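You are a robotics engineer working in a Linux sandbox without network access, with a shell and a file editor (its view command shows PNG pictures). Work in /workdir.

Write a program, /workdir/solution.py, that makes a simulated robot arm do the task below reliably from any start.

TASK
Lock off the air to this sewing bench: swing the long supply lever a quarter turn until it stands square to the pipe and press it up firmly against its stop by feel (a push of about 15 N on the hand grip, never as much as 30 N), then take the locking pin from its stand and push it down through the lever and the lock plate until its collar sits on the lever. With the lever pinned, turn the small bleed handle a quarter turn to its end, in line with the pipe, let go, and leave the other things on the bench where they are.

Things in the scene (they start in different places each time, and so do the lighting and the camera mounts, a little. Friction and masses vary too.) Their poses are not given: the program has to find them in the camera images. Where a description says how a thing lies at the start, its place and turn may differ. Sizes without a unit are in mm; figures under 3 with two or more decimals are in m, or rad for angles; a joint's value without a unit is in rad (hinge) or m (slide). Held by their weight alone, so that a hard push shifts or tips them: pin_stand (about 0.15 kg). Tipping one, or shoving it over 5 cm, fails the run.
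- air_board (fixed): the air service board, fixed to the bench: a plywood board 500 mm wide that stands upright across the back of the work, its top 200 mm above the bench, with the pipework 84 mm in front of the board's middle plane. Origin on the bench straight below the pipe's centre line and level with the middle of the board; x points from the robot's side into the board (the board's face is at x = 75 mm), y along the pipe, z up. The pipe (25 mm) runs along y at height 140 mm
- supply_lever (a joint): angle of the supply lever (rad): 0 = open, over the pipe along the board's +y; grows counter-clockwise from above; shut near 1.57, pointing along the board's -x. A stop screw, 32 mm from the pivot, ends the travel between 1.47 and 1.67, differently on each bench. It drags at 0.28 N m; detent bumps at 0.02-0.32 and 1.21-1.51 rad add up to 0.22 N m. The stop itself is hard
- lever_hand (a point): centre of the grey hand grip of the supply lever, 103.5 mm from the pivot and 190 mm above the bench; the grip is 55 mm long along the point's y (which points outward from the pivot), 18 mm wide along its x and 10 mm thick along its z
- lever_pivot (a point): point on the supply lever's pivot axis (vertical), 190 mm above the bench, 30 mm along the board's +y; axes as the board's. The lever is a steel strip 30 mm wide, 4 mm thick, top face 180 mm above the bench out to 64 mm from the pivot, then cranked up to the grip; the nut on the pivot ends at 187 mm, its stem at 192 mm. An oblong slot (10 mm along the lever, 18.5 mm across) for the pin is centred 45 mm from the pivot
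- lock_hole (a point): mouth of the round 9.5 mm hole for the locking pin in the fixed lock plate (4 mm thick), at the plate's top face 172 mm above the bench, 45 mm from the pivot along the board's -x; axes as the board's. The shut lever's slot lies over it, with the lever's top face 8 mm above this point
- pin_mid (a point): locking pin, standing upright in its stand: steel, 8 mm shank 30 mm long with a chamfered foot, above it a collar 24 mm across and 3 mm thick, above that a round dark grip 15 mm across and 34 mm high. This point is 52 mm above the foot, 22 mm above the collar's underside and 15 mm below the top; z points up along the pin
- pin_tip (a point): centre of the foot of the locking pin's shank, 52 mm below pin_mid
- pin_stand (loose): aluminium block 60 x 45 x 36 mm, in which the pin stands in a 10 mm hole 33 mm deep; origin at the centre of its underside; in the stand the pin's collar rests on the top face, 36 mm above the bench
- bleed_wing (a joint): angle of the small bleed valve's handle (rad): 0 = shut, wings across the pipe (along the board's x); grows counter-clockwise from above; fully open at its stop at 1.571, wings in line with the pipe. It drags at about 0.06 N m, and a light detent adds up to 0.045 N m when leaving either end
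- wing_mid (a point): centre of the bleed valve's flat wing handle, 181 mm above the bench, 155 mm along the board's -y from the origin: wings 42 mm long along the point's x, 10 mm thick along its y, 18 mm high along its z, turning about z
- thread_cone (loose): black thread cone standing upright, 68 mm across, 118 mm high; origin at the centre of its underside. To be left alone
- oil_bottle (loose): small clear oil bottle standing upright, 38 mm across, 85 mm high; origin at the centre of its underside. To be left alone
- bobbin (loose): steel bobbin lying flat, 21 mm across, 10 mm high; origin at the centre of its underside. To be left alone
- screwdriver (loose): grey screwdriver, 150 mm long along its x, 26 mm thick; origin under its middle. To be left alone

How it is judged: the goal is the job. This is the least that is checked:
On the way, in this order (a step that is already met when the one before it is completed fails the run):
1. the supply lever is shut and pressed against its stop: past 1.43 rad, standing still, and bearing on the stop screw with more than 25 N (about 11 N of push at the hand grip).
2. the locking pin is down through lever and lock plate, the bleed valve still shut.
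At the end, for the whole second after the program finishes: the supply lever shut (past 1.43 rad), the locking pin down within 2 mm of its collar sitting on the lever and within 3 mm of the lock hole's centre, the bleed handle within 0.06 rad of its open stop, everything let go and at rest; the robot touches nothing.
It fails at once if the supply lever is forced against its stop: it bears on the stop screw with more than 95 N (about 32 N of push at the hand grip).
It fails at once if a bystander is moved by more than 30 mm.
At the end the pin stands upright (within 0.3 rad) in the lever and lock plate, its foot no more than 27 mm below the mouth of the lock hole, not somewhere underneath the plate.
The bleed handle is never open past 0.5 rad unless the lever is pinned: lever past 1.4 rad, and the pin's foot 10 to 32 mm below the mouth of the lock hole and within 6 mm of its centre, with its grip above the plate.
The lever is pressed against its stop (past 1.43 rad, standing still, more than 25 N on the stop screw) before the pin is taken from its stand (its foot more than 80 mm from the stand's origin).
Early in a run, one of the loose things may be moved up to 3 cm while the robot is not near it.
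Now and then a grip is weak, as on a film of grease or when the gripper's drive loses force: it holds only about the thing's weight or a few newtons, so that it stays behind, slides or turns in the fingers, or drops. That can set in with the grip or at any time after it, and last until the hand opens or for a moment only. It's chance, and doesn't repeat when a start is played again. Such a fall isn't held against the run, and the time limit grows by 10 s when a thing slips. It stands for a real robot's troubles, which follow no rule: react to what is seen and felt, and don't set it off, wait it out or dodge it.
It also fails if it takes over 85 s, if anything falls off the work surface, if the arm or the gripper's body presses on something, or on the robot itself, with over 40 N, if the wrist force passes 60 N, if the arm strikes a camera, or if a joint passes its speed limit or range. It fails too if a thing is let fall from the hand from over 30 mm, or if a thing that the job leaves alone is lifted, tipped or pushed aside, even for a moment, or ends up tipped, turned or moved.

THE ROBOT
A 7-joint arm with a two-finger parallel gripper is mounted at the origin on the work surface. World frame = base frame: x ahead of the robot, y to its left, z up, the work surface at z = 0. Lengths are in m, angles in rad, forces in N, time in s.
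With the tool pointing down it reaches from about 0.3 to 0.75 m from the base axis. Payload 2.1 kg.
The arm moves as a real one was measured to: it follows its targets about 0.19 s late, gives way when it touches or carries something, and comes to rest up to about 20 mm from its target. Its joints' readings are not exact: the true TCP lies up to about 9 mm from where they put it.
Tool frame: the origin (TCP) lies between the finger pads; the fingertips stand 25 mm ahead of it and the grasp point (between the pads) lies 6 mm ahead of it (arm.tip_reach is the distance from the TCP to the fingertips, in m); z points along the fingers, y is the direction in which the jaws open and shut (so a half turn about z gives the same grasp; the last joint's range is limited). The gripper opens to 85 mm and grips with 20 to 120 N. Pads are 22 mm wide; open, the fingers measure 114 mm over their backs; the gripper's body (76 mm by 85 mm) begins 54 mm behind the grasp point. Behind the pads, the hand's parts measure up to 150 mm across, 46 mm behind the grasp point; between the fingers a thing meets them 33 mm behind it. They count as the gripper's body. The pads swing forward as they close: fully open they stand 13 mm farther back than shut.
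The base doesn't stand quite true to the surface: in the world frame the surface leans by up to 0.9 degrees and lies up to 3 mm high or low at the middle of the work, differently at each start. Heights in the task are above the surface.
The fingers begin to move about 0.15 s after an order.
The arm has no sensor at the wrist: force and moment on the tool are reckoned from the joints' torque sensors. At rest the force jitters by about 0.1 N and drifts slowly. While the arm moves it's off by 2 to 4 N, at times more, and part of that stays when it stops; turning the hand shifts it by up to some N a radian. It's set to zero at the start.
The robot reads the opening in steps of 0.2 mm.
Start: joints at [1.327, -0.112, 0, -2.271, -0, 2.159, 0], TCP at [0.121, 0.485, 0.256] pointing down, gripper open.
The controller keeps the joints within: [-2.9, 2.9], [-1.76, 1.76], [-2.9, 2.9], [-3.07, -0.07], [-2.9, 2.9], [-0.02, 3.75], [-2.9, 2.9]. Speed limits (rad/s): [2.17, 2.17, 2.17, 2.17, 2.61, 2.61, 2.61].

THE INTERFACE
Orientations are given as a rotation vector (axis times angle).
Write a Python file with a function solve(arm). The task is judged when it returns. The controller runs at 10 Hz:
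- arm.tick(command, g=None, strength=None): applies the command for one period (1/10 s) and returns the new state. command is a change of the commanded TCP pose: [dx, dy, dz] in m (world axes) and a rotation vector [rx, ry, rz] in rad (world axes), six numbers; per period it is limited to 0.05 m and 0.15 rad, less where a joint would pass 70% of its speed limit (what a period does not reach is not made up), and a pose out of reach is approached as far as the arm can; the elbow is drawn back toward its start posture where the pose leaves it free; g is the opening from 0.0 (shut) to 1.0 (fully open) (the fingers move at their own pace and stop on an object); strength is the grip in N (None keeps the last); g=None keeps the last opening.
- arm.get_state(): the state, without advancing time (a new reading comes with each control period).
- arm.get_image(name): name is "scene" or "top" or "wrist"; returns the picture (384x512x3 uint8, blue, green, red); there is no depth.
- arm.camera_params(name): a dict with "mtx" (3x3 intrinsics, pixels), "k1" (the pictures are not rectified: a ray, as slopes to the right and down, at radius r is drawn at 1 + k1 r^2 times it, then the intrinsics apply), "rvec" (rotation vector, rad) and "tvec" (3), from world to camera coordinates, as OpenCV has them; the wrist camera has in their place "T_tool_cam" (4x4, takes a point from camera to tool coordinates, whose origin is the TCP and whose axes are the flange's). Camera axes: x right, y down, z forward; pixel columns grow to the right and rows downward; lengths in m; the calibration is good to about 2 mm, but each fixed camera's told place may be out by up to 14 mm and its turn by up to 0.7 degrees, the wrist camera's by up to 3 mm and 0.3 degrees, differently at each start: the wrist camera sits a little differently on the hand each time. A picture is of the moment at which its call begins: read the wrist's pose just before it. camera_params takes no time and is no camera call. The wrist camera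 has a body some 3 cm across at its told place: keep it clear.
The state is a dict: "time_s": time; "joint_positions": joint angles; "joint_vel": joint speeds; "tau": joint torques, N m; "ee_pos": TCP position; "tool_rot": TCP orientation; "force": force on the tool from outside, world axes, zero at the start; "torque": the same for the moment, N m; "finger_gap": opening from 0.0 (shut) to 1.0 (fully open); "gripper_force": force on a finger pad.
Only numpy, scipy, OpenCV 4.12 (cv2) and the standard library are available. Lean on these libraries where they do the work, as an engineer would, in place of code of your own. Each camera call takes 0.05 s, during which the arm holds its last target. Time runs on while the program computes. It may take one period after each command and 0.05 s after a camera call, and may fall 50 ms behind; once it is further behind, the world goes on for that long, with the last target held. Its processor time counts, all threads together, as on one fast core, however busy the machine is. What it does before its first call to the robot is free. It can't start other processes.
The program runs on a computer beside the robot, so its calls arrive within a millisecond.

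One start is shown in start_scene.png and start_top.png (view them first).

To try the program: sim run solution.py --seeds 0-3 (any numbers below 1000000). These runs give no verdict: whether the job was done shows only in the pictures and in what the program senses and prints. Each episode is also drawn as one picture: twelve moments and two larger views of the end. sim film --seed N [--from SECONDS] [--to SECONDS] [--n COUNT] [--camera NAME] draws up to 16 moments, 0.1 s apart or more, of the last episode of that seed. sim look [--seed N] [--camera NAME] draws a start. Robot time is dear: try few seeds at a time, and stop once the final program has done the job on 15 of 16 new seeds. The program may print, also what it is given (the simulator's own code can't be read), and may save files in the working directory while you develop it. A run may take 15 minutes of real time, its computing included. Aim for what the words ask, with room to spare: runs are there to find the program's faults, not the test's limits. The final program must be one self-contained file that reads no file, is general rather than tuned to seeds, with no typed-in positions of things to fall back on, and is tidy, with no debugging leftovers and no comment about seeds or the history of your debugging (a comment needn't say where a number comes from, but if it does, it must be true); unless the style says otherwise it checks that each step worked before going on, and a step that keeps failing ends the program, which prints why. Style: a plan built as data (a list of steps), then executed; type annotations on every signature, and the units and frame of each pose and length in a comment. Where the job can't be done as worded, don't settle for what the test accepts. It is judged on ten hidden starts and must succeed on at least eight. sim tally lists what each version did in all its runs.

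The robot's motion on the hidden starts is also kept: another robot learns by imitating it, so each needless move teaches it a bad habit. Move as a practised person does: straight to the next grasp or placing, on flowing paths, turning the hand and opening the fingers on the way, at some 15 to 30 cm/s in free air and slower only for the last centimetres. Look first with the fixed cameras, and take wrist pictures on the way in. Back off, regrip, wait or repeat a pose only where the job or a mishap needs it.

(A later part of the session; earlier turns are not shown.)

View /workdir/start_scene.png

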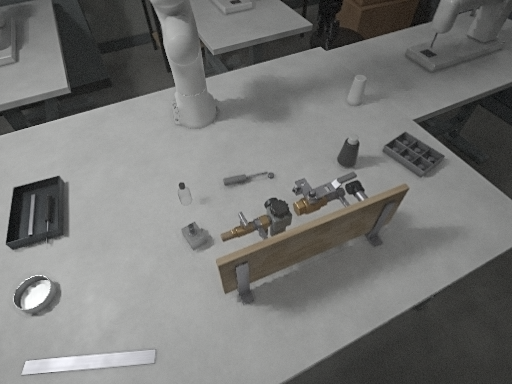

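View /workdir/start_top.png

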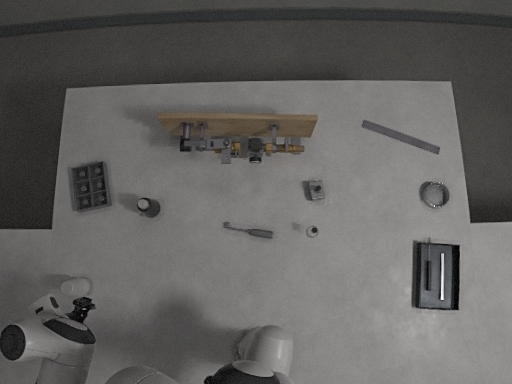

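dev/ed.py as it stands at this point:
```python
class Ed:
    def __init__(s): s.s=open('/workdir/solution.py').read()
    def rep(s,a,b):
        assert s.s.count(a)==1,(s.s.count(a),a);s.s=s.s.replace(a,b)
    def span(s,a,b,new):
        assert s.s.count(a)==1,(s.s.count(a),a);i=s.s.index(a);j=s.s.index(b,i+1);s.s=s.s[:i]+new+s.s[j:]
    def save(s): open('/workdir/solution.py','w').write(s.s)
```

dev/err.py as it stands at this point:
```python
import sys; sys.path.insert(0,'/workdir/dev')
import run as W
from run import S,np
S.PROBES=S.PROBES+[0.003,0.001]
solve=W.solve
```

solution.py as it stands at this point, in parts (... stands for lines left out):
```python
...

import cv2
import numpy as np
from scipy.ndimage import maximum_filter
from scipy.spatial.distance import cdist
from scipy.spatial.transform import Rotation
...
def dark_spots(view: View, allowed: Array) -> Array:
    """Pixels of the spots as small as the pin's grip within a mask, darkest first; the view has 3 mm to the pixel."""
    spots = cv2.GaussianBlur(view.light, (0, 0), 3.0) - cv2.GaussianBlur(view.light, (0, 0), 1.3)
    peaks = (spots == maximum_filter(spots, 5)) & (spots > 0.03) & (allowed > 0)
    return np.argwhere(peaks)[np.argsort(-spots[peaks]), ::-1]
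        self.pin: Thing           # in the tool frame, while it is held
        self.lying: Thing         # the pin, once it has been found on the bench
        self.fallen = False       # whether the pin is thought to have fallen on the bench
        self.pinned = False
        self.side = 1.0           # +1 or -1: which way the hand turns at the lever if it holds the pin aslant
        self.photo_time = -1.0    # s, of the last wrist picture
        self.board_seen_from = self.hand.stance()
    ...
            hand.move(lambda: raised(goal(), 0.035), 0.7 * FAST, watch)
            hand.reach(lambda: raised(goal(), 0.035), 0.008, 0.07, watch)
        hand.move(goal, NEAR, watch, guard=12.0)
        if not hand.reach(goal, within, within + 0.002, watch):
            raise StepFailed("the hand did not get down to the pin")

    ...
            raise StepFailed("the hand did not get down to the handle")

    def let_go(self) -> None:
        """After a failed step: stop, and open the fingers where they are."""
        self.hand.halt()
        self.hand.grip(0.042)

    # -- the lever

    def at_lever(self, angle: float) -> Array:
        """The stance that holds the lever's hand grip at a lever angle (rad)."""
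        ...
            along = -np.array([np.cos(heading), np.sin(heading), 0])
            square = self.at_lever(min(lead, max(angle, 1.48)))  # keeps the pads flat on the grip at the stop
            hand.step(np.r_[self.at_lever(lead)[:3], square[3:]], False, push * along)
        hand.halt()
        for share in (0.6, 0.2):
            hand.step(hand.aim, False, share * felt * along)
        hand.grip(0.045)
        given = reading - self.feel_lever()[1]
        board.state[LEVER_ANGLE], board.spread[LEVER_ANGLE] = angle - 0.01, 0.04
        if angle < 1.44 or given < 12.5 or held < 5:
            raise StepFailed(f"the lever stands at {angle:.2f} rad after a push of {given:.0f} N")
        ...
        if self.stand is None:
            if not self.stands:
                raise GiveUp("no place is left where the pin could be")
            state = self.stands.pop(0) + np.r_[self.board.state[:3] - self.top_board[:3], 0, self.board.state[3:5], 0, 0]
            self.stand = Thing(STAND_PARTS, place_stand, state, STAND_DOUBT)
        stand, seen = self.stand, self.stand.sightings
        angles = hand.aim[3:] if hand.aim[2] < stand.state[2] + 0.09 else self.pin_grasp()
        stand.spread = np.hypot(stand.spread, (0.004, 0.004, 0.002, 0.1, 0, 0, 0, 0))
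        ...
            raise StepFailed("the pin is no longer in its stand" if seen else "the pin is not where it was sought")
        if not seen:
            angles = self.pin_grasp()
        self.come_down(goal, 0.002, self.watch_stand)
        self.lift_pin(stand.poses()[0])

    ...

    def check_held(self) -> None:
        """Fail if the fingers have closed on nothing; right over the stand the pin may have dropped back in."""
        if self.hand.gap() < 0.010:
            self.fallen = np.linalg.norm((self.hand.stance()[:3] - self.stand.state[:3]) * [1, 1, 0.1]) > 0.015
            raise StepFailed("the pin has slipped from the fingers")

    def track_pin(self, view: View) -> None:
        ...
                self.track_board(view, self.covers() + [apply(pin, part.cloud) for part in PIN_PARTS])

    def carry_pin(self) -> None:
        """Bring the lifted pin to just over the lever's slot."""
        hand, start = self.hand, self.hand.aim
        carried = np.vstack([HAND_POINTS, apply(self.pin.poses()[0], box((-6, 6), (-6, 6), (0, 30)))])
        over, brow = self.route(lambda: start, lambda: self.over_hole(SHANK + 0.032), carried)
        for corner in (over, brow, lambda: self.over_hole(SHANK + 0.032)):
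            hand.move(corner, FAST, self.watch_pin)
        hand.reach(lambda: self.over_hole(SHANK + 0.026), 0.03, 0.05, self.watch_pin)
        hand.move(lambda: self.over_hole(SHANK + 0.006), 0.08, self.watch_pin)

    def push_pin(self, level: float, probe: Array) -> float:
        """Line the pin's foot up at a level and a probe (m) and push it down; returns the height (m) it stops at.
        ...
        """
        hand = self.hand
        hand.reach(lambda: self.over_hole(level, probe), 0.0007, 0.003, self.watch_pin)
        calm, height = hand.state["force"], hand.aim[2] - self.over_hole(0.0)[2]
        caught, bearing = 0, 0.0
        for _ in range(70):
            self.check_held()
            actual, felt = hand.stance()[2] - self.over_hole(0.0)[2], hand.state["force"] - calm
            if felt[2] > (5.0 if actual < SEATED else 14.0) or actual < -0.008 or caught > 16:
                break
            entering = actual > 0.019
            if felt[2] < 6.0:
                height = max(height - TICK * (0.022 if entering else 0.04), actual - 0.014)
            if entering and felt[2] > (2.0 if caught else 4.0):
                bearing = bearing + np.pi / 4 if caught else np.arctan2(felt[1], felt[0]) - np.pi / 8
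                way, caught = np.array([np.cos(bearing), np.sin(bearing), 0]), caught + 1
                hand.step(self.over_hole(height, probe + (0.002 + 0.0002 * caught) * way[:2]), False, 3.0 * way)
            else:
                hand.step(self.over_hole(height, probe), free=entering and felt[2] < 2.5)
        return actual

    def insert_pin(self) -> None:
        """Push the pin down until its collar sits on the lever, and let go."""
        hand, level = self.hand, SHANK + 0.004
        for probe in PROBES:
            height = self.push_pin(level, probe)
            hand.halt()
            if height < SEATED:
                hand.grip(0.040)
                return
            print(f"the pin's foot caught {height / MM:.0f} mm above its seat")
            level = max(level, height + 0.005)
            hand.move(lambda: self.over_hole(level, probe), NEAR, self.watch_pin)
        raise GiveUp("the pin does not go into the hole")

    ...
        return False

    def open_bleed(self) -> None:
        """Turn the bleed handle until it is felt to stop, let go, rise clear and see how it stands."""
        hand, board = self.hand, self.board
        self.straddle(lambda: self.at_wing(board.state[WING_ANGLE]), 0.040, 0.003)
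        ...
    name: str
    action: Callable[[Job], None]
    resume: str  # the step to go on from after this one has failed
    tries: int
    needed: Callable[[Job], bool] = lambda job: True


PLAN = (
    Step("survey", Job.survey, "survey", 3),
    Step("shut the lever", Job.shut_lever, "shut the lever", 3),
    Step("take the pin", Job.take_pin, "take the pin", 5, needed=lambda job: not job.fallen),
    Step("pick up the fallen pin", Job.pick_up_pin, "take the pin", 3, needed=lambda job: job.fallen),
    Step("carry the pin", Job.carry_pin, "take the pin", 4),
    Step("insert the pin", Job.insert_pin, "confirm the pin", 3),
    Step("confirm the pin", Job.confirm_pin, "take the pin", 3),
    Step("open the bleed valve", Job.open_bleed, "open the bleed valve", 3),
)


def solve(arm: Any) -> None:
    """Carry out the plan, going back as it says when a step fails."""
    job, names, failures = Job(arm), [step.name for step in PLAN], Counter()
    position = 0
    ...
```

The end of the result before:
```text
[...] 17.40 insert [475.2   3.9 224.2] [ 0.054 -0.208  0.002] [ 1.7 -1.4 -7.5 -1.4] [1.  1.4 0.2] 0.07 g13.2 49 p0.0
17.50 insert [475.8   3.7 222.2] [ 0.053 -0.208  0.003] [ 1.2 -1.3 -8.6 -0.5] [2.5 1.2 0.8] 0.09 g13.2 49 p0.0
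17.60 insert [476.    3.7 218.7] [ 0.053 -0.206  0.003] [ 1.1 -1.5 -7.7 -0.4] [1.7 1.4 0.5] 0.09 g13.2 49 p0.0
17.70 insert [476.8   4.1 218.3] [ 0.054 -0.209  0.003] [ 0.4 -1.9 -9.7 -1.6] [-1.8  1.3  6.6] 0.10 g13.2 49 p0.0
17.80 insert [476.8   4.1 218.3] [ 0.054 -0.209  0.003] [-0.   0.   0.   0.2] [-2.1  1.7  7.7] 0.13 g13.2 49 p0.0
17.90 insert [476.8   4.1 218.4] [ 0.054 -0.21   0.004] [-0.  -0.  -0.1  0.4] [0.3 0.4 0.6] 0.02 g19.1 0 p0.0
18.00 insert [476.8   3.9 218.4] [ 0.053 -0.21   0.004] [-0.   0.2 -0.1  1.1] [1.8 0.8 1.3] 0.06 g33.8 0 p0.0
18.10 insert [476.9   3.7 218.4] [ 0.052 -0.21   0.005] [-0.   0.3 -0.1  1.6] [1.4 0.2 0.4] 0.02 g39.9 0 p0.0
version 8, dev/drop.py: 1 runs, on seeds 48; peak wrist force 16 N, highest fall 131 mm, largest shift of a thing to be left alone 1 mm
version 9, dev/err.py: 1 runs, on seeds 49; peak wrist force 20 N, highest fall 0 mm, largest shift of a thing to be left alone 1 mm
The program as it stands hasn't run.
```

```bash
cd /workdir/dev && export OMP_NUM_THREADS=1 && python3 - <<'E'
from ed import Ed
e=Ed()
e.span('''        calm, height = hand.state["force"], hand.aim[2]''','''    def insert_pin''','''        calm, height = hand.state["force"], hand.aim[2] - self.over_hole(0.0)[2]
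        rim, bearing, circled = np.inf, 0.0, 0
        for _ in range(70):
            self.check_held()
            actual, felt = hand.stance()[2] - self.over_hole(0.0)[2], hand.state["force"] - calm
            if felt[2] > (5.0 if actual < SEATED else 15.0) or actual < -0.008 or circled > 18:
                break
            entering = actual > 0.019
            if entering and felt[2] > 3.5 and abs(actual - rim) > 0.002:
                rim, bearing = actual, np.arctan2(felt[1], felt[0]) - np.pi / 4
            if abs(actual - rim) < 0.002:
                height, bearing, circled = actual - 0.001, bearing + np.pi / 5, circled + 1
                way = np.array([np.cos(bearing), np.sin(bearing), 0])
                radius = 0.002 + 0.00015 * circled
                hand.step(self.over_hole(height, probe + radius * way[:2]), push=2.0 * way - 4.0 * UP)
            else:
                height = max(min(height, actual) - TICK * (0.022 if entering else 0.04), actual - 0.014)
                hand.step(self.over_hole(height, probe), free=entering)
        return actual

''')
e.save()
E
cd ..; sim run dev/err.py --seeds 49; cd dev; python3 show.py -1 t 13 30 | grep -E "insert" | cut -c1-150
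```

```text
seed 49: ran (28.35 s)
  peaks (forces smoothed over 0.04 s; joint_speed as a share of its limit): {'wrist_N': 19.73, 'joint_speed': 0.52}
  printed:
    lever pressed against its stop at 1.67 rad with 18 N
    pin seated
    bleed handle at 1.58 rad, its stop felt
    /workdir/data/r_22379188.pkl
seed 49 drawn, picture: /workdir/pics/film_23_49.png
1 run
17.00 insert [543.9 126.1 263.9] [0.049 0.002 0.002] [ 1.6  1.2 -7.4 -1.3] [-0.1  1.4 -0. ] 0.03 g13.2 49 p0.0
17.15 insert [544.5 127.2 256.7] [0.046 0.004 0.002] [ 2.2  0.4 -2.5  1. ] [ 0.4  1.8 -0.9] -0.17 g13.2 49 p0.0
17.25 insert [545.  128.4 254.2] [0.047 0.004 0.003] [ 2.3 -0.5 -0.5  0.8] [ 0.9  1.7 -1.5] -0.23 g13.2 49 p0.0
17.40 insert [546.  128.5 252.4] [0.047 0.003 0.002] [ 1.7 -0.2  1.   0.3] [ 0.8  1.6 -0.3] -0.19 g13.2 49 p0.0
17.50 insert [546.1 128.  252.1] [0.046 0.003 0.002] [1.5 0.3 1.3 1.2] [ 0.5  2.4 -0.6] -0.20 g13.2 49 p0.0
17.65 insert [546.6 128.  252.6] [0.046 0.002 0.001] [1.  0.4 0.9 1.4] [ 0.1  2.4 -0.5] -0.06 g13.2 49 p0.0
17.75 insert [546.7 128.2 252.8] [0.047 0.002 0.001] [0.7 0.2 0.7 1.2] [ 0.   2.3 -0.6] -0.04 g13.2 49 p0.0
17.90 insert [547.  127.8 252.9] [ 0.046  0.001 -0.   ] [ 0.4  0.7 -0.5  2.2] [ 0.3  2.2 -1.4] -0.10 g13.2 49 p0.0
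18.00 insert [547.1 127.4 252.7] [ 0.045  0.001 -0.001] [ 0.3  1.1 -1.6  2.9] [ 0.5  2.6 -0.9] -0.16 g13.2 49 p0.0
18.10 insert [547.2 127.4 252. ] [ 0.045  0.002 -0.001] [ 0.2  1.1 -2.7  3. ] [ 0.4  2.4 -0.8] -0.14 g13.2 49 p0.0
18.20 insert [547.4 127.5 250.6] [ 0.045  0.001 -0.001] [ 0.1  1.  -3.2  2.8] [-0.9  1.5  3.2] -0.02 g13.2 49 p0.0
18.30 insert [547.9 127.6 250.6] [ 0.045 -0.001 -0.001] [-0.9  0.6 -3.6  2.9] [-0.9  1.7  3.9] 0.03 g13.2 49 p4.5
18.40 insert [547.8 127.5 250.3] [ 0.045 -0.001 -0.001] [-1.   0.2 -2.9  2.7] [-0.3  2.4  8. ] -0.06 g13.2 50 p4.5
18.50 insert [548.  127.2 250.3] [ 0.045 -0.001  0.001] [-1.  -0.1 -2.1  2.8] [-0.9  3.   8.4] -0.04 g13.2 50 p4.5
18.60 insert [548.3 126.4 250.4] [ 0.045 -0.001  0.002] [-0.9  0.4 -0.9  2.9] [-1.6  2.7  6.9] 0.12 g13.2 49 p4.5
18.70 insert [548.5 125.5 250.5] [ 0.044 -0.002  0.002] [-0.1  1.5 -1.   4.1] [-0.   2.7  5.3] -0.14 g13.2 49 p4.5
18.80 insert [548.7 125.7 250.7] [ 0.044 -0.002  0.001] [ 0.6  2.2 -1.2  3.8] [-0.2  1.2  3.8] -0.18 g13.2 49 p4.5
18.90 insert [549.1 126.7 250.7] [ 0.046 -0.003  0.001] [ 0.2  2.5 -1.1  2.3] [ 0.1 -0.1  3.7] -0.09 g13.2 49 p4.5
19.00 insert [549.5 129.  250.7] [ 0.048 -0.003  0.001] [-1.1  1.4 -1.1 -0.4] [-0.2 -0.2  5.3] 0.08 g13.2 49 p4.5
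19.10 insert [549.1 131.2 250.7] [ 0.049 -0.003  0.001] [-2.  -0.4 -1.  -0.7] [0.9 0.2 5.2] -0.17 g13.2 49 p4.5
19.20 insert [548.8 132.2 250.7] [ 0.05  -0.003  0.001] [-3.2 -1.8 -1.  -1.9] [1.5 0.9 4.3] -0.22 g13.2 49 p4.5
19.30 insert [548.1 131.7 250.7] [ 0.049 -0.003  0.001] [-3.5 -2.6 -1.  -0.7] [1.9 3.5 4.7] -0.29 g13.2 49 p4.5
19.40 insert [546.6 129.9 250.5] [ 0.046 -0.001  0.   ] [-2.1 -2.4 -0.8  1.8] [1.7 3.4 4. ] -0.31 g13.2 49 p4.5
19.50 insert [544.4 126.1 248.6] [ 0.045  0.003 -0.001] [ 1.1 -0.   1.1  3.2] [ 0.7  2.4 -0.3] -0.30 g13.2 49 p4.5
19.60 insert [543.8 121.8 245.3] [ 0.043  0.009 -0.002] [3.6 3.7 3.9 4.7] [ 0.5  0.9 -0.3] 0.04 g13.2 49 p4.5
19.70 insert [544.5 119.3 242.8] [ 0.039  0.011 -0.002] [3.8 6.8 4.8 8.8] [-0.4  2.8  0.1] -0.03 g13.2 49 p0.0
19.80 insert [546.1 120.5 243.7] [ 0.041  0.009 -0.002] [2.8 6.6 1.6 7.4] [ 0.7  1.9 -1.5] -0.16 g13.2 49 p0.0
19.90 insert [546.1 123.6 244.2] [ 0.045  0.008 -0.002] [ 2.8  4.4 -1.7  2.7] [-0.9  0.9 -0.5] -0.07 g13.2 49 p0.0
20.00 insert [545.7 126.6 243.4] [ 0.047  0.007 -0.002] [ 2.5  2.  -3.8  0.9] [-0.3  1.7  0.6] -0.26 g13.2 49 p0.0
20.10 insert [545.4 128.2 241.4] [ 0.048  0.007 -0.002] [ 2.8  0.4 -4.   0.3] [-0.9  1.2 -0.6] -0.13 g13.2 49 p0.0
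20.20 insert [545.3 128.2 238.4] [ 0.048  0.006 -0.002] [ 2.9  0.3 -3.3  0.3] [-0.8  1.9 -0.4] -0.17 g13.2 49 p0.0
20.30 insert [545.4 127.6 235.6] [ 0.047  0.007 -0.002] [ 2.8  0.9 -3.1  1.5] [0.2 2.1 0.7] -0.46 g13.2 49 p0.0
20.40 insert [545.3 127.6 233.3] [ 0.047  0.009 -0.002] [ 2.9  0.8 -3.9  1.3] [-1.3  1.7  1. ] -0.08 g13.2 49 p0.0
20.50 insert [545.3 127.8 231.1] [ 0.047  0.01  -0.002] [ 3.   0.6 -5.3  1. ] [-1.6  1.1  0.1] 0.03 g13.2 49 p0.0
20.60 insert [545.1 127.7 228.3] [ 0.047  0.009 -0.002] [ 3.3  0.7 -6.1  1.1] [-0.6  0.8 -0.6] -0.14 g13.2 49 p0.0
20.70 insert [544.9 127.8 224.8] [ 0.047  0.008 -0.002] [ 3.6  0.6 -6.   1. ] [-0.7  1.9 -1. ] -0.15 g13.2 49 p0.0
20.80 insert [544.9 127.8 221.4] [ 0.047  0.009 -0.002] [ 3.7  0.5 -5.8  0.8] [-0.9  2.  -0.3] -0.19 g13.2 49 p0.0
20.90 insert [545.  127.9 221.1] [ 0.047  0.008 -0.002] [ 3.7  0.4 -8.6  0.8] [-3.3  2.   4.9] -0.11 g13.2 49 p0.0
21.00 insert [544.9 127.9 221. ] [ 0.047  0.008 -0.002] [ 0.   0.   0.  -0.1] [-3.6  2.   6.6] -0.09 g13.2 49 p0.0
21.10 insert [544.9 127.9 221.1] [ 0.047  0.008 -0.002] [ 0.   0.  -0.  -0.1] [-0.1  1.7  0.1] -0.17 g19.3 0 p0.0
21.20 insert [545.  127.5 221.1] [ 0.047  0.008 -0.003] [-0.1  0.4  0.   0.6] [1.2 2.1 0.3] -0.27 g34.1 0 p0.0
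21.30 insert [545.2 127.  221.1] [ 0.046  0.008 -0.003] [-0.2  0.9  0.   1.4] [ 1.6  1.7 -0.2] -0.36 g39.9 0 p0.0
```

```bash
cd /workdir/dev && export OMP_NUM_THREADS=1 && python3 - <<'E'
from ed import Ed
e=Ed()
e.rep("if entering and felt[2] > 3.5 and","if actual > SEATED and felt[2] > 3.5 and")
e.rep("= angle - 0.01, 0.04","= min(angle - 0.01, 1.67), 0.04")
e.save()
E
python3 show.py -1 t 9 15 | grep -E "take|carry" | cut -c1-150; python3 show.py -1 f 9 15.5| cut -c1-170; sim tally | tail -3; awk 'length>120{print FILENAME": "FNR}' ../solution.py
```

View /workdir/pics/film_23_49.png

```text
9.05 take_p [487.5 106.1 256.4] [ 0.143 -0.01   0.005] [-10.4 -29.8  -6.2  -7.4] [-0.3  3.3  0.1] 0.03 g44.9 0 p0.0
9.15 take_p [484.2  92.4 255.7] [ 0.142 -0.007  0.003] [-14.  -40.9  -9.4 -10.2] [0.9 4.  1.4] -0.25 g44.9 0 p0.0
9.25 take_p [479.1  71.5 251.6] [ 0.138 -0.     0.001] [-15.9 -44.7  -9.3 -11.1] [ 2.   2.9 -0.3] -0.45 g44.9 0 p0.0
9.35 take_p [473.6  45.6 246.5] [0.133 0.003 0.001] [-17.3 -43.5  -8.2 -10.2] [1.  1.9 0.1] -0.21 g44.9 0 p0.0
9.45 take_p [466.8  18.1 241.6] [0.126 0.004 0.002] [-17.4 -40.7  -7.3  -8.6] [0.5 3.1 0.2] -0.16 g44.9 0 p0.0
9.55 take_p [459.2  -8.6 237.4] [0.121 0.004 0.002] [-16.7 -38.8  -7.2  -7.4] [ 0.4  1.4 -0.2] -0.12 g44.9 0 p0.0
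9.65 take_p [451.1 -33.9 233.7] [0.116 0.003 0.003] [-15.6 -38.3  -7.5  -7.1] [ 0.7  1.2 -0.5] -0.20 g44.9 0 p0.0
9.75 take_p [443.1 -58.4 230.1] [0.111 0.002 0.004] [-14.4 -38.5  -7.9  -7.2] [0.9 1.4 0.4] -0.23 g44.9 0 p0.0
9.85 take_p [435.1 -82.7 226.4] [0.107 0.    0.004] [-13.3 -39.   -8.2  -7.4] [0.7 2.8 0.2] -0.25 g44.9 0 p0.0
9.95 take_p [ 427.2 -107.   222.6] [ 0.103 -0.001  0.005] [-12.3 -39.4  -8.3  -7.6] [ 0.1  1.9 -0.5] -0.11 g44.9 0 p0.0
10.05 take_p [ 419.2 -131.2  219. ] [ 0.098 -0.004  0.006] [-11.2 -39.9  -8.7  -7.7] [ 1.2  3.  -0.7] -0.35 g44.9 0 p0.0
10.15 take_p [ 410.8 -154.8  215.9] [ 0.094 -0.006  0.007] [ -9.8 -41.1  -9.6  -7.8] [-0.6  2.1  0.8] -0.01 g44.9 0 p0.0
10.25 take_p [ 403.3 -178.   212.4] [ 0.089 -0.009  0.007] [ -9.2 -42.6 -10.1  -7.9] [ 1.1  2.3 -0.6] -0.31 g44.9 0 p0.0
10.35 take_p [ 395.5 -201.1  207.8] [ 0.086 -0.011  0.007] [ -8.3 -44.3  -9.5  -8.8] [ 0.4  2.  -0.4] -0.16 g44.9 0 p0.0
10.45 take_p [ 387.6 -224.9  203.4] [ 0.083 -0.011  0.004] [ -7.3 -45.2  -9.1 -10.4] [1.4 2.7 1.4] -0.39 g44.9 0 p0.0
10.55 take_p [ 379.6 -249.1  199.5] [ 0.077 -0.01   0.004] [ -6.3 -45.7  -9.2  -9.2] [0.3 1.6 0.8] -0.12 g44.9 0 p0.0
10.65 take_p [ 372.2 -273.1  196.1] [ 0.07  -0.013  0.009] [ -5.7 -46.5  -9.8  -6.7] [-0.1  2.9 -0.9] -0.04 g44.9 0 p0.0
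10.75 take_p [ 364.9 -297.3  192.7] [ 0.064 -0.015  0.011] [ -5.4 -47.1 -10.4  -5. ] [-0.5  2.6 -0.6] 0.05 g44.9 0 p0.0
10.90 take_p [ 354.5 -331.8  187.4] [ 0.055 -0.016  0.011] [ -2.1 -48.3 -10.6  -2.6] [1.  0.5 0.5] -0.33 g44.9 0 p0.0
11.00 take_p [ 349.7 -352.1  184.2] [ 0.051 -0.018  0.012] [ -0.1 -44.6 -14.5  -1.3] [-0.4  3.  -0.5] 0.04 g44.9 0 p0.0
11.15 take_p [ 343.5 -384.1  177.9] [ 0.044 -0.02   0.01 ] [  4.9 -26.7 -27.3   3. ] [-1.3  0.9 -0.1] 0.12 g44.9 0 p0.0
11.25 take_p [ 342.2 -398.5  169.7] [ 0.041 -0.02   0.007] [  6.3 -12.3 -33.4   6. ] [-0.5  0.6  1.1] 0.01 g44.9 0 p0.0
11.40 take_p [ 343.4 -408.4  148.4] [ 0.042 -0.013  0.003] [  4.5  -2.6 -30.9   5.3] [0.6 1.8 0.4] -0.20 g44.9 0 p0.0
11.50 take_p [ 345.3 -408.6  133. ] [ 0.043 -0.008  0.003] [  2.2  -2.5 -22.5   4.1] [0.9 1.1 0.6] -0.21 g44.9 0 p0.0
11.65 take_p [ 346.8 -407.9  113.2] [ 0.045 -0.     0.004] [  0.4  -3.  -16.3   1.9] [0.8 1.8 0.1] -0.19 g44.9 0 p0.0
11.75 take_p [ 346.6 -408.4  104.4] [0.046 0.001 0.004] [  0.9  -2.  -16.7   1.8] [-0.1  2.  -0.3] -0.00 g44.9 0 p0.0
11.90 take_p [ 345.5 -409.3   92.1] [ 0.045 -0.     0.004] [  2.6  -0.3 -15.7   2.4] [0.6 2.1 0.4] -0.22 g44.9 0 p0.0
12.00 take_p [ 345.6 -409.1   84.9] [ 0.044 -0.001  0.004] [  2.9  -0.2 -11.    3.3] [ 0.5  1.6 -0.3] -0.19 g44.9 0 p0.0
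12.15 take_p [ 346.5 -407.9   75.6] [0.047 0.002 0.003] [ 2.5 -0.8 -3.1  0.7] [ 0.4  1.8 -0.1] -0.13 g44.9 0 p0.0
12.25 take_p [ 347.1 -407.    72.4] [0.049 0.004 0.003] [ 2.  -1.5  0.  -1.9] [-0.5  0.9  1. ] 0.08 g44.9 0 p0.0
12.40 take_p [ 348.7 -406.2   71.8] [0.051 0.002 0.003] [ 0.8 -1.9  0.6 -3.5] [0.8 1.4 0.6] -0.18 g44.9 0 p0.0
12.50 take_p [ 348.9 -406.3   71.6] [0.05  0.    0.004] [ 0.7 -1.8  0.8 -2.8] [ 1.1  1.3 -0.4] -0.25 g44.9 0 p0.0
12.65 take_p [ 348.9 -406.8   71.3] [ 0.05  -0.     0.005] [ 0.9 -1.3  1.1 -2.2] [ 0.8  1.1 -0.1] -0.16 g44.9 0 p0.0
12.75 take_p [ 348.7 -406.6   70.9] [0.049 0.    0.005] [ 1.1 -1.4  1.5 -1.8] [1.1 0.7 0.2] -0.27 g39.1 0 p0.0
12.85 take_p [ 348.7 -406.3   70.5] [0.049 0.001 0.006] [ 1.1 -1.7  2.  -1.7] [ 0.7  0.7 -0. ] -0.17 g24.3 0 p0.0
12.95 take_p [ 348.8 -406.3   70.5] [0.049 0.001 0.006] [ 1.  -1.7  2.  -1.6] [ 0.7  0.3 -0.6] -0.12 g13.2 49 p0.0
13.05 take_p [ 348.7 -406.2   70.3] [0.049 0.001 0.007] [ 1.1 -1.8  2.1 -1.5] [0.6 1.7 0.9] -0.16 g13.2 49 p0.0
13.15 take_p [ 348.7 -406.2   70.4] [0.049 0.001 0.007] [ 1.1 -1.8  3.6 -1.5] [ 0.5  1.5 -0.3] -0.12 g13.2 49 p0.0
13.25 take_p [ 348.7 -406.3   70.5] [0.049 0.002 0.007] [ 1.1 -1.8  7.  -1.2] [ 0.6  1.7 -1.5] -0.17 g13.2 49 p0.0
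13.35 take_p [ 348.9 -406.7   71.4] [0.048 0.001 0.006] [ 0.9 -1.3 12.5 -0.8] [ 0.7  2.1 -1.5] -0.22 g13.2 49 p0.0
13.45 take_p [ 349.2 -407.    74.4] [0.048 0.001 0.005] [ 0.6 -1.  20.8 -0.8] [ 0.3  1.8 -2. ] -0.10 g13.2 49 p0.0
13.55 carry_ [ 349.  -406.7   80.5] [0.048 0.003 0.006] [ 0.8 -1.4 30.9 -0.9] [ 1.   3.2 -2.3] -0.30 g13.2 49 p0.0
13.70 carry_ [ 348.3 -407.1   97.8] [0.047 0.004 0.007] [ 1.6 -1.  48.2  0. ] [ 1.2  2.2 -1.9] -0.35 g13.2 49 p0.0
13.80 carry_ [ 348.2 -407.7  114.9] [0.048 0.007 0.01 ] [ 1.6 -0.3 56.2 -0.9] [ 0.1  2.5 -3.8] -0.20 g13.2 49 p0.0
13.90 carry_ [ 350.6 -409.   140. ] [0.049 0.008 0.012] [-0.8  0.9 51.5 -1.6] [ 0.5  0.9 -2. ] -0.05 g13.2 49 p0.0
14.05 carry_ [ 352.9 -408.7  179.6] [ 0.048 -0.001  0.01 ] [ 1.8 14.3 30.3 -0.8] [-0.3  0.7  1.2] 0.05 g13.2 49 p0.0
14.15 carry_ [ 353.4 -403.5  198.1] [ 0.047 -0.005  0.01 ] [ 6.7 24.1 18.6  0.4] [-0.3  0.5 -0.4] -0.24 g13.2 49 p0.0
14.25 carry_ [ 358.7 -392.7  212.1] [ 0.046 -0.005  0.01 ] [ 9.  34.4  8.8  1. ] [0.3 1.4 0.1] -0.21 g13.2 49 p0.0
14.40 carry_ [ 371.4 -369.4  221.3] [ 0.047 -0.009  0.001] [ 9.3 47.4  6.   0.6] [-0.   0.8  1.7] -0.02 g13.2 49 p0.0
14.50 carry_ [ 379.6 -348.7  222.6] [ 0.045 -0.008  0.002] [ 9.7 50.8  8.9  1.9] [-0.9 -0.6 -1. ] 0.04 g13.2 49 p0.0
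14.60 carry_ [ 390.3 -321.4  224.9] [ 0.047 -0.004  0.007] [ 7.6 47.7 10.9  0.7] [ 0.4  0.6 -2.1] -0.12 g13.2 49 p0.0
14.75 carry_ [ 404.8 -280.7  232.5] [0.052 0.004 0.011] [ 6.  43.2  9.6 -5.2] [ 1.2  1.3 -0.6] -0.15 g13.2 49 p0.0
14.85 carry_ [ 411.8 -258.3  237.9] [0.053 0.006 0.009] [ 7.7 45.   8.5 -5.4] [ 0.7 -0.2 -0.7] -0.20 g13.2 49 p0.0
14.95 carry_ [ 419.7 -233.5  243.1] [0.053 0.008 0.004] [ 8.5 44.3  7.5 -5.2] [-0.2  2.2  0. ] -0.01 g13.2 49 p0.0
10.75 stand [ 348.3 -409.    64.5 1928.    -3.2  -15.7   -0.     0.1] 0.45 169 [0.81 1.54 3.02]
10.75 stand [ 348.4 -410.7   63.9  397.6   -4.   -19.5   -0.     0.1] 0.54 170 [0.8  1.4  2.89]
10.75 stand [ 348.  -410.6   65.4  376.7    1.3  -19.7    0.1    0.1] 0.51 170 [0.72 1.3  2.64]
11.00 stand [ 346.7 -411.3   63.5  389.    -4.7  -16.5   -0.2    0.1] 0.55 161 [0.7  0.7  2.14]
11.25 stand [ 347.  -411.3   59.   387.5   -2.8  -15.6   -0.1    0.3] 0.66 165 [0.72 0.34 1.87]
11.25 stand [ 347.1 -411.4   58.7  376.3   -3.2  -15.    -0.1    0.2] 0.65 164 [0.73 0.35 1.86]
11.50 stand [ 348.1 -409.5   57.   381.2   -6.4  -11.7   -0.1    0.3] 0.77 187 [0.47 0.2  1.11]
11.75 stand [ 348.8 -409.    56.6  380.2   -8.6   -7.6   -0.1    0.3] 0.80 211 [0.39 0.16 0.82]
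12.00 stand [ 349.3 -408.3   56.3  379.4   -9.4   -4.6   -0.1    0.3] 0.80 224 [0.35 0.13 0.65]
12.25 stand [ 349.8 -408.    56.4  380.2   -9.5   -2.8   -0.1    0.3] 0.85 228 [0.3  0.11 0.53]
12.50 stand [ 349.8 -408.1   56.5  379.6  -10.1   -1.8   -0.1    0.2] 0.82 236 [0.25 0.11 0.45]
13.55 held_pin [ 1.   0.1 13.5  0.2 -0.4] 0.59 93 [0.57 0.28 1.05]
13.55 held_pin [ 1.   0.1 13.5 -0.  -0.5] 0.59 93 [0.78 0.35 1.45]
13.90 held_pin [ 1.   0.2 13.5  1.1 -1.2] 0.64 94 [0.34 0.19 0.63]
14.25 held_pin [ 0.9  0.3 13.4  1.4 -2.5] 0.69 93 [0.24 0.15 0.44]
14.60 held_pin [ 0.9  0.3 13.5  1.7 -3.5] 0.68 94 [0.18 0.13 0.35]
14.95 held_pin [ 0.9  0.4 13.5  1.8 -4.4] 0.69 93 [0.16 0.13 0.3 ]
15.30 held_pin [ 1.   0.3 13.5  2.1 -4.9] 0.69 94 [0.14 0.12 0.28]
version 8, dev/drop.py: 1 runs, on seeds 48; peak wrist force 16 N, highest fall 131 mm, largest shift of a thing to be left alone 1 mm
version 9, dev/err.py: 2 runs, on seeds 49; peak wrist force 20 N, highest fall 0 mm, largest shift of a thing to be left alone 1 mm
The program as it stands hasn't run.
../solution.py: 954
```

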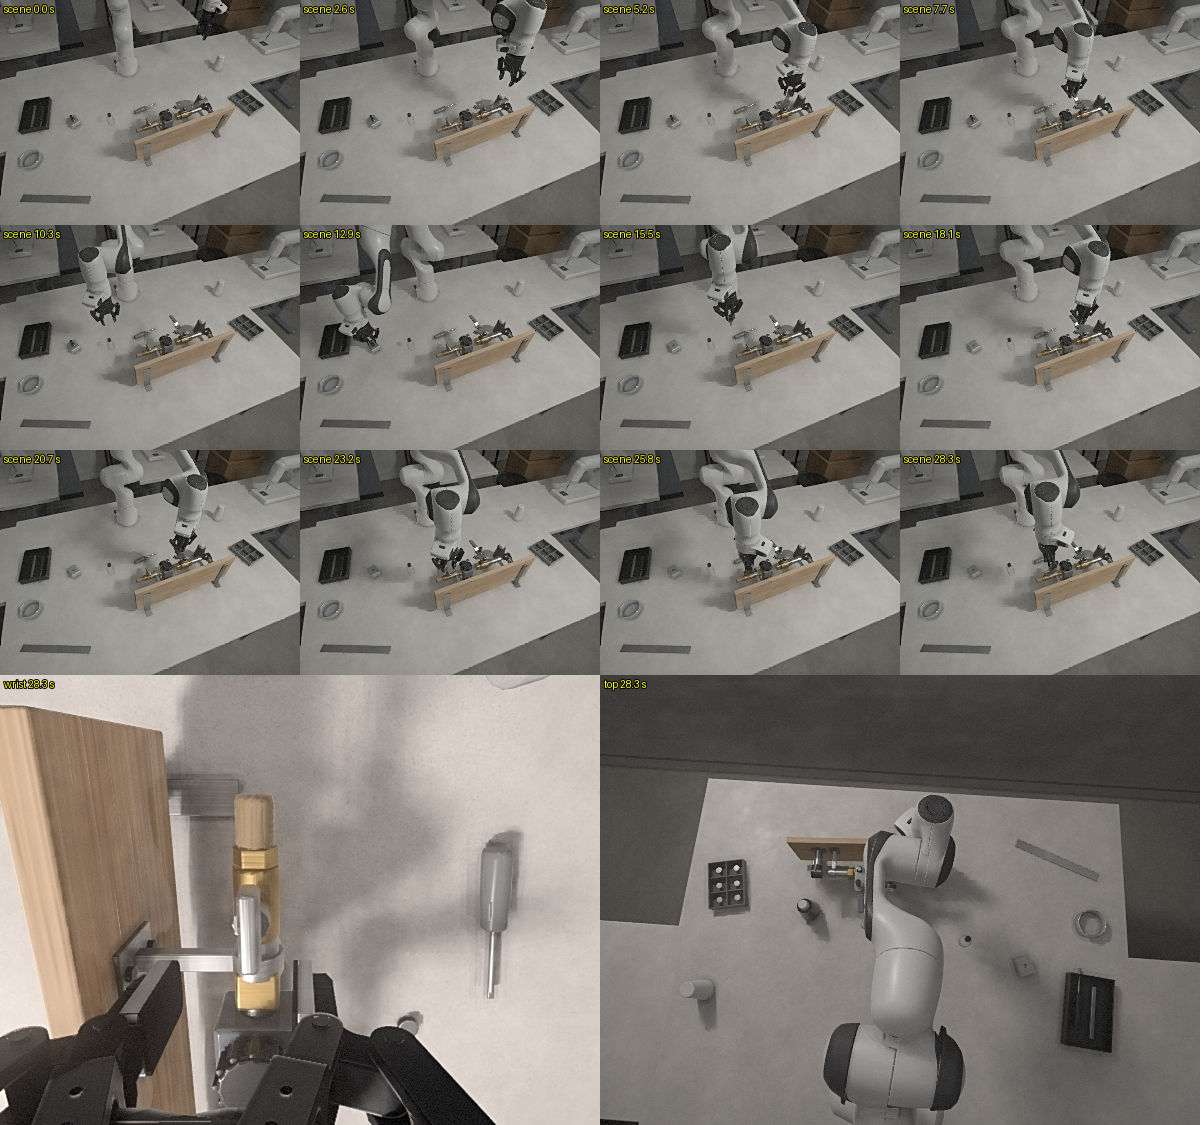

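```bash
cd /workdir/dev && export OMP_NUM_THREADS=1 && python3 - <<'E'
from ed import Ed
e=Ed()
e.rep("self.come_down(goal, 0.002, self.watch_stand)","self.come_down(goal, 0.0015, self.watch_stand)")
e.rep("within, within + 0.002, watch","within, within + 0.0025, watch")
e.rep('''        """After a failed step: stop, and open the fingers where they are."""
        self.hand.halt()
        self.hand.grip(0.042)
''','''        """Stop, and open the fingers where they are unless they carry the pin."""
        self.hand.halt()
        if not self.carrying:
            self.hand.grip(0.042)
''')
e.rep('''        self.pinned = False
''','''        self.carrying = False     # whether the pin is on its way to the lever
        self.pinned = False       # whether it has been seen down in the lever
''')
e.rep('''        if self.hand.gap() < 0.010:
''','''        if self.hand.gap() < 0.010:
            self.carrying = False
''')
e.rep('''        """Bring the lifted pin to just over the lever's slot."""
        hand, start = self.hand, self.hand.aim
''','''        """Bring the lifted pin over the lever's slot."""
        hand, start, self.carrying = self.hand, self.hand.aim, True
''')
e.rep('''        hand.reach(lambda: self.over_hole(SHANK + 0.026), 0.03, 0.05, self.watch_pin)
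        hand.move(lambda: self.over_hole(SHANK + 0.006), 0.08, self.watch_pin)
''','')
e.rep('''        hand, level = self.hand, SHANK + 0.004
''','''        hand, level = self.hand, SHANK + 0.004
        hand.reach(lambda: self.over_hole(SHANK + 0.026), 0.03, 0.05, self.watch_pin)
        hand.move(lambda: self.over_hole(SHANK + 0.006), 0.08, self.watch_pin)
''')
e.rep('''            hand.halt()
            if height < SEATED:
                hand.grip(0.040)
                return
''','''            if height < SEATED:
                self.carrying = False
                self.let_go()
                return
            hand.halt()
''')
e.rep('''            state = self.stands.pop(0) + np.r_[self.board.state[:3] - self.top_board[:3], 0, self.board.state[3:5], 0, 0]
            self.stand = Thing(STAND_PARTS, place_stand, state, STAND_DOUBT)
''','''            correction = np.r_[self.board.state[:3] - self.top_board[:3], 0, self.board.state[3:5], 0, 0]
            self.stand = Thing(STAND_PARTS, place_stand, self.stands.pop(0) + correction, STAND_DOUBT)
''')
e.span('PLAN = (','def solve','''PLAN = [
    Step("survey", Job.survey, "survey", 3),
    Step("shut the lever", Job.shut_lever, "shut the lever", 3),
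    Step("take the pin", Job.take_pin, "take the pin", 5, lambda job: not job.fallen and not job.carrying),
    Step("pick up the fallen pin", Job.pick_up_pin, "take the pin", 3, lambda job: job.fallen and not job.carrying),
    Step("carry the pin", Job.carry_pin, "take the pin", 4),
    Step("insert the pin", Job.insert_pin, "confirm the pin", 3),
    Step("confirm the pin", Job.confirm_pin, "take the pin", 3),
    Step("open the bleed valve", Job.open_bleed, "open the bleed valve", 3),
]


''')
e.rep('''    tries: int
    needed: Callable[[Job], bool] = lambda job: True
''','''    tries: int   # failures after which the program gives up
    needed: Callable[[Job], bool] = lambda job: True
''')
e.rep('''        """Turn the bleed handle until it is felt''','''        """Turn the bleed handle until it is felt''')
e.save()
E
awk 'length>120{print FILENAME": "FNR}' ../solution.py; python3 - <<'E'
import ast,re
s=open('/workdir/solution.py').read();t=ast.parse(s)
for n in ast.walk(t):
    if isinstance(n,ast.FunctionDef):
        if n.returns is None or any(a.annotation is None and a.arg!='self' for a in n.args.args):print('annot',n.name)
        if len(re.findall(r'\b'+n.name+r'\b',s))<2:print('unused',n.name)
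        st={x.id for x in ast.walk(n) if isinstance(x,ast.Name) and isinstance(x.ctx,ast.Store)};ld={x.id for x in ast.walk(n) if isinstance(x,ast.Name) and isinstance(x.ctx,ast.Load)}
        if st-ld-{'_'}:print(n.name,st-ld)
for w in set(re.findall(r'^([A-Z_]+) =',s,re.M))|{'itertools','Counter','maximum_filter','cdist','Optional','Sequence'}:
    if len(re.findall(r'\b'+w+r'\b',s))<2:print('unused',w)
E
cd ..; sim run solution.py --seeds 1000-1003
```

```text
seed 1000: ran (23.4 s)
  peaks (forces smoothed over 0.04 s; joint_speed as a share of its limit): {'wrist_N': 17.3, 'joint_speed': 0.5}
  printed:
    lever pressed against its stop at 1.63 rad with 15 N
    pin seated
    bleed handle at 1.57 rad, its stop felt
seed 1001: ran (24.25 s)
  peaks (forces smoothed over 0.04 s; joint_speed as a share of its limit): {'wrist_N': 17.74, 'joint_speed': 0.53}
  printed:
    lever pressed against its stop at 1.62 rad with 17 N
    pin seated
    bleed handle at 1.56 rad, its stop felt
seed 1002: ran (24.65 s)
  peaks (forces smoothed over 0.04 s; joint_speed as a share of its limit): {'wrist_N': 18.45, 'joint_speed': 0.52}
  printed:
    lever pressed against its stop at 1.57 rad with 18 N
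    pin seated
    bleed handle at 1.58 rad, its stop felt
seed 1003: ran (24.4 s)
  peaks (forces smoothed over 0.04 s; joint_speed as a share of its limit): {'wrist_N': 17.76, 'joint_speed': 0.51}
  printed:
    lever pressed against its stop at 1.54 rad with 16 N
    pin seated
    bleed handle at 1.58 rad, its stop felt
seed 1000 drawn, picture: /workdir/pics/film_27_1000.png
seed 1001 drawn, picture: /workdir/pics/film_27_1001.png
seed 1002 drawn, picture: /workdir/pics/film_27_1002.png
seed 1003 drawn, picture: /workdir/pics/film_27_1003.png
4 run
```

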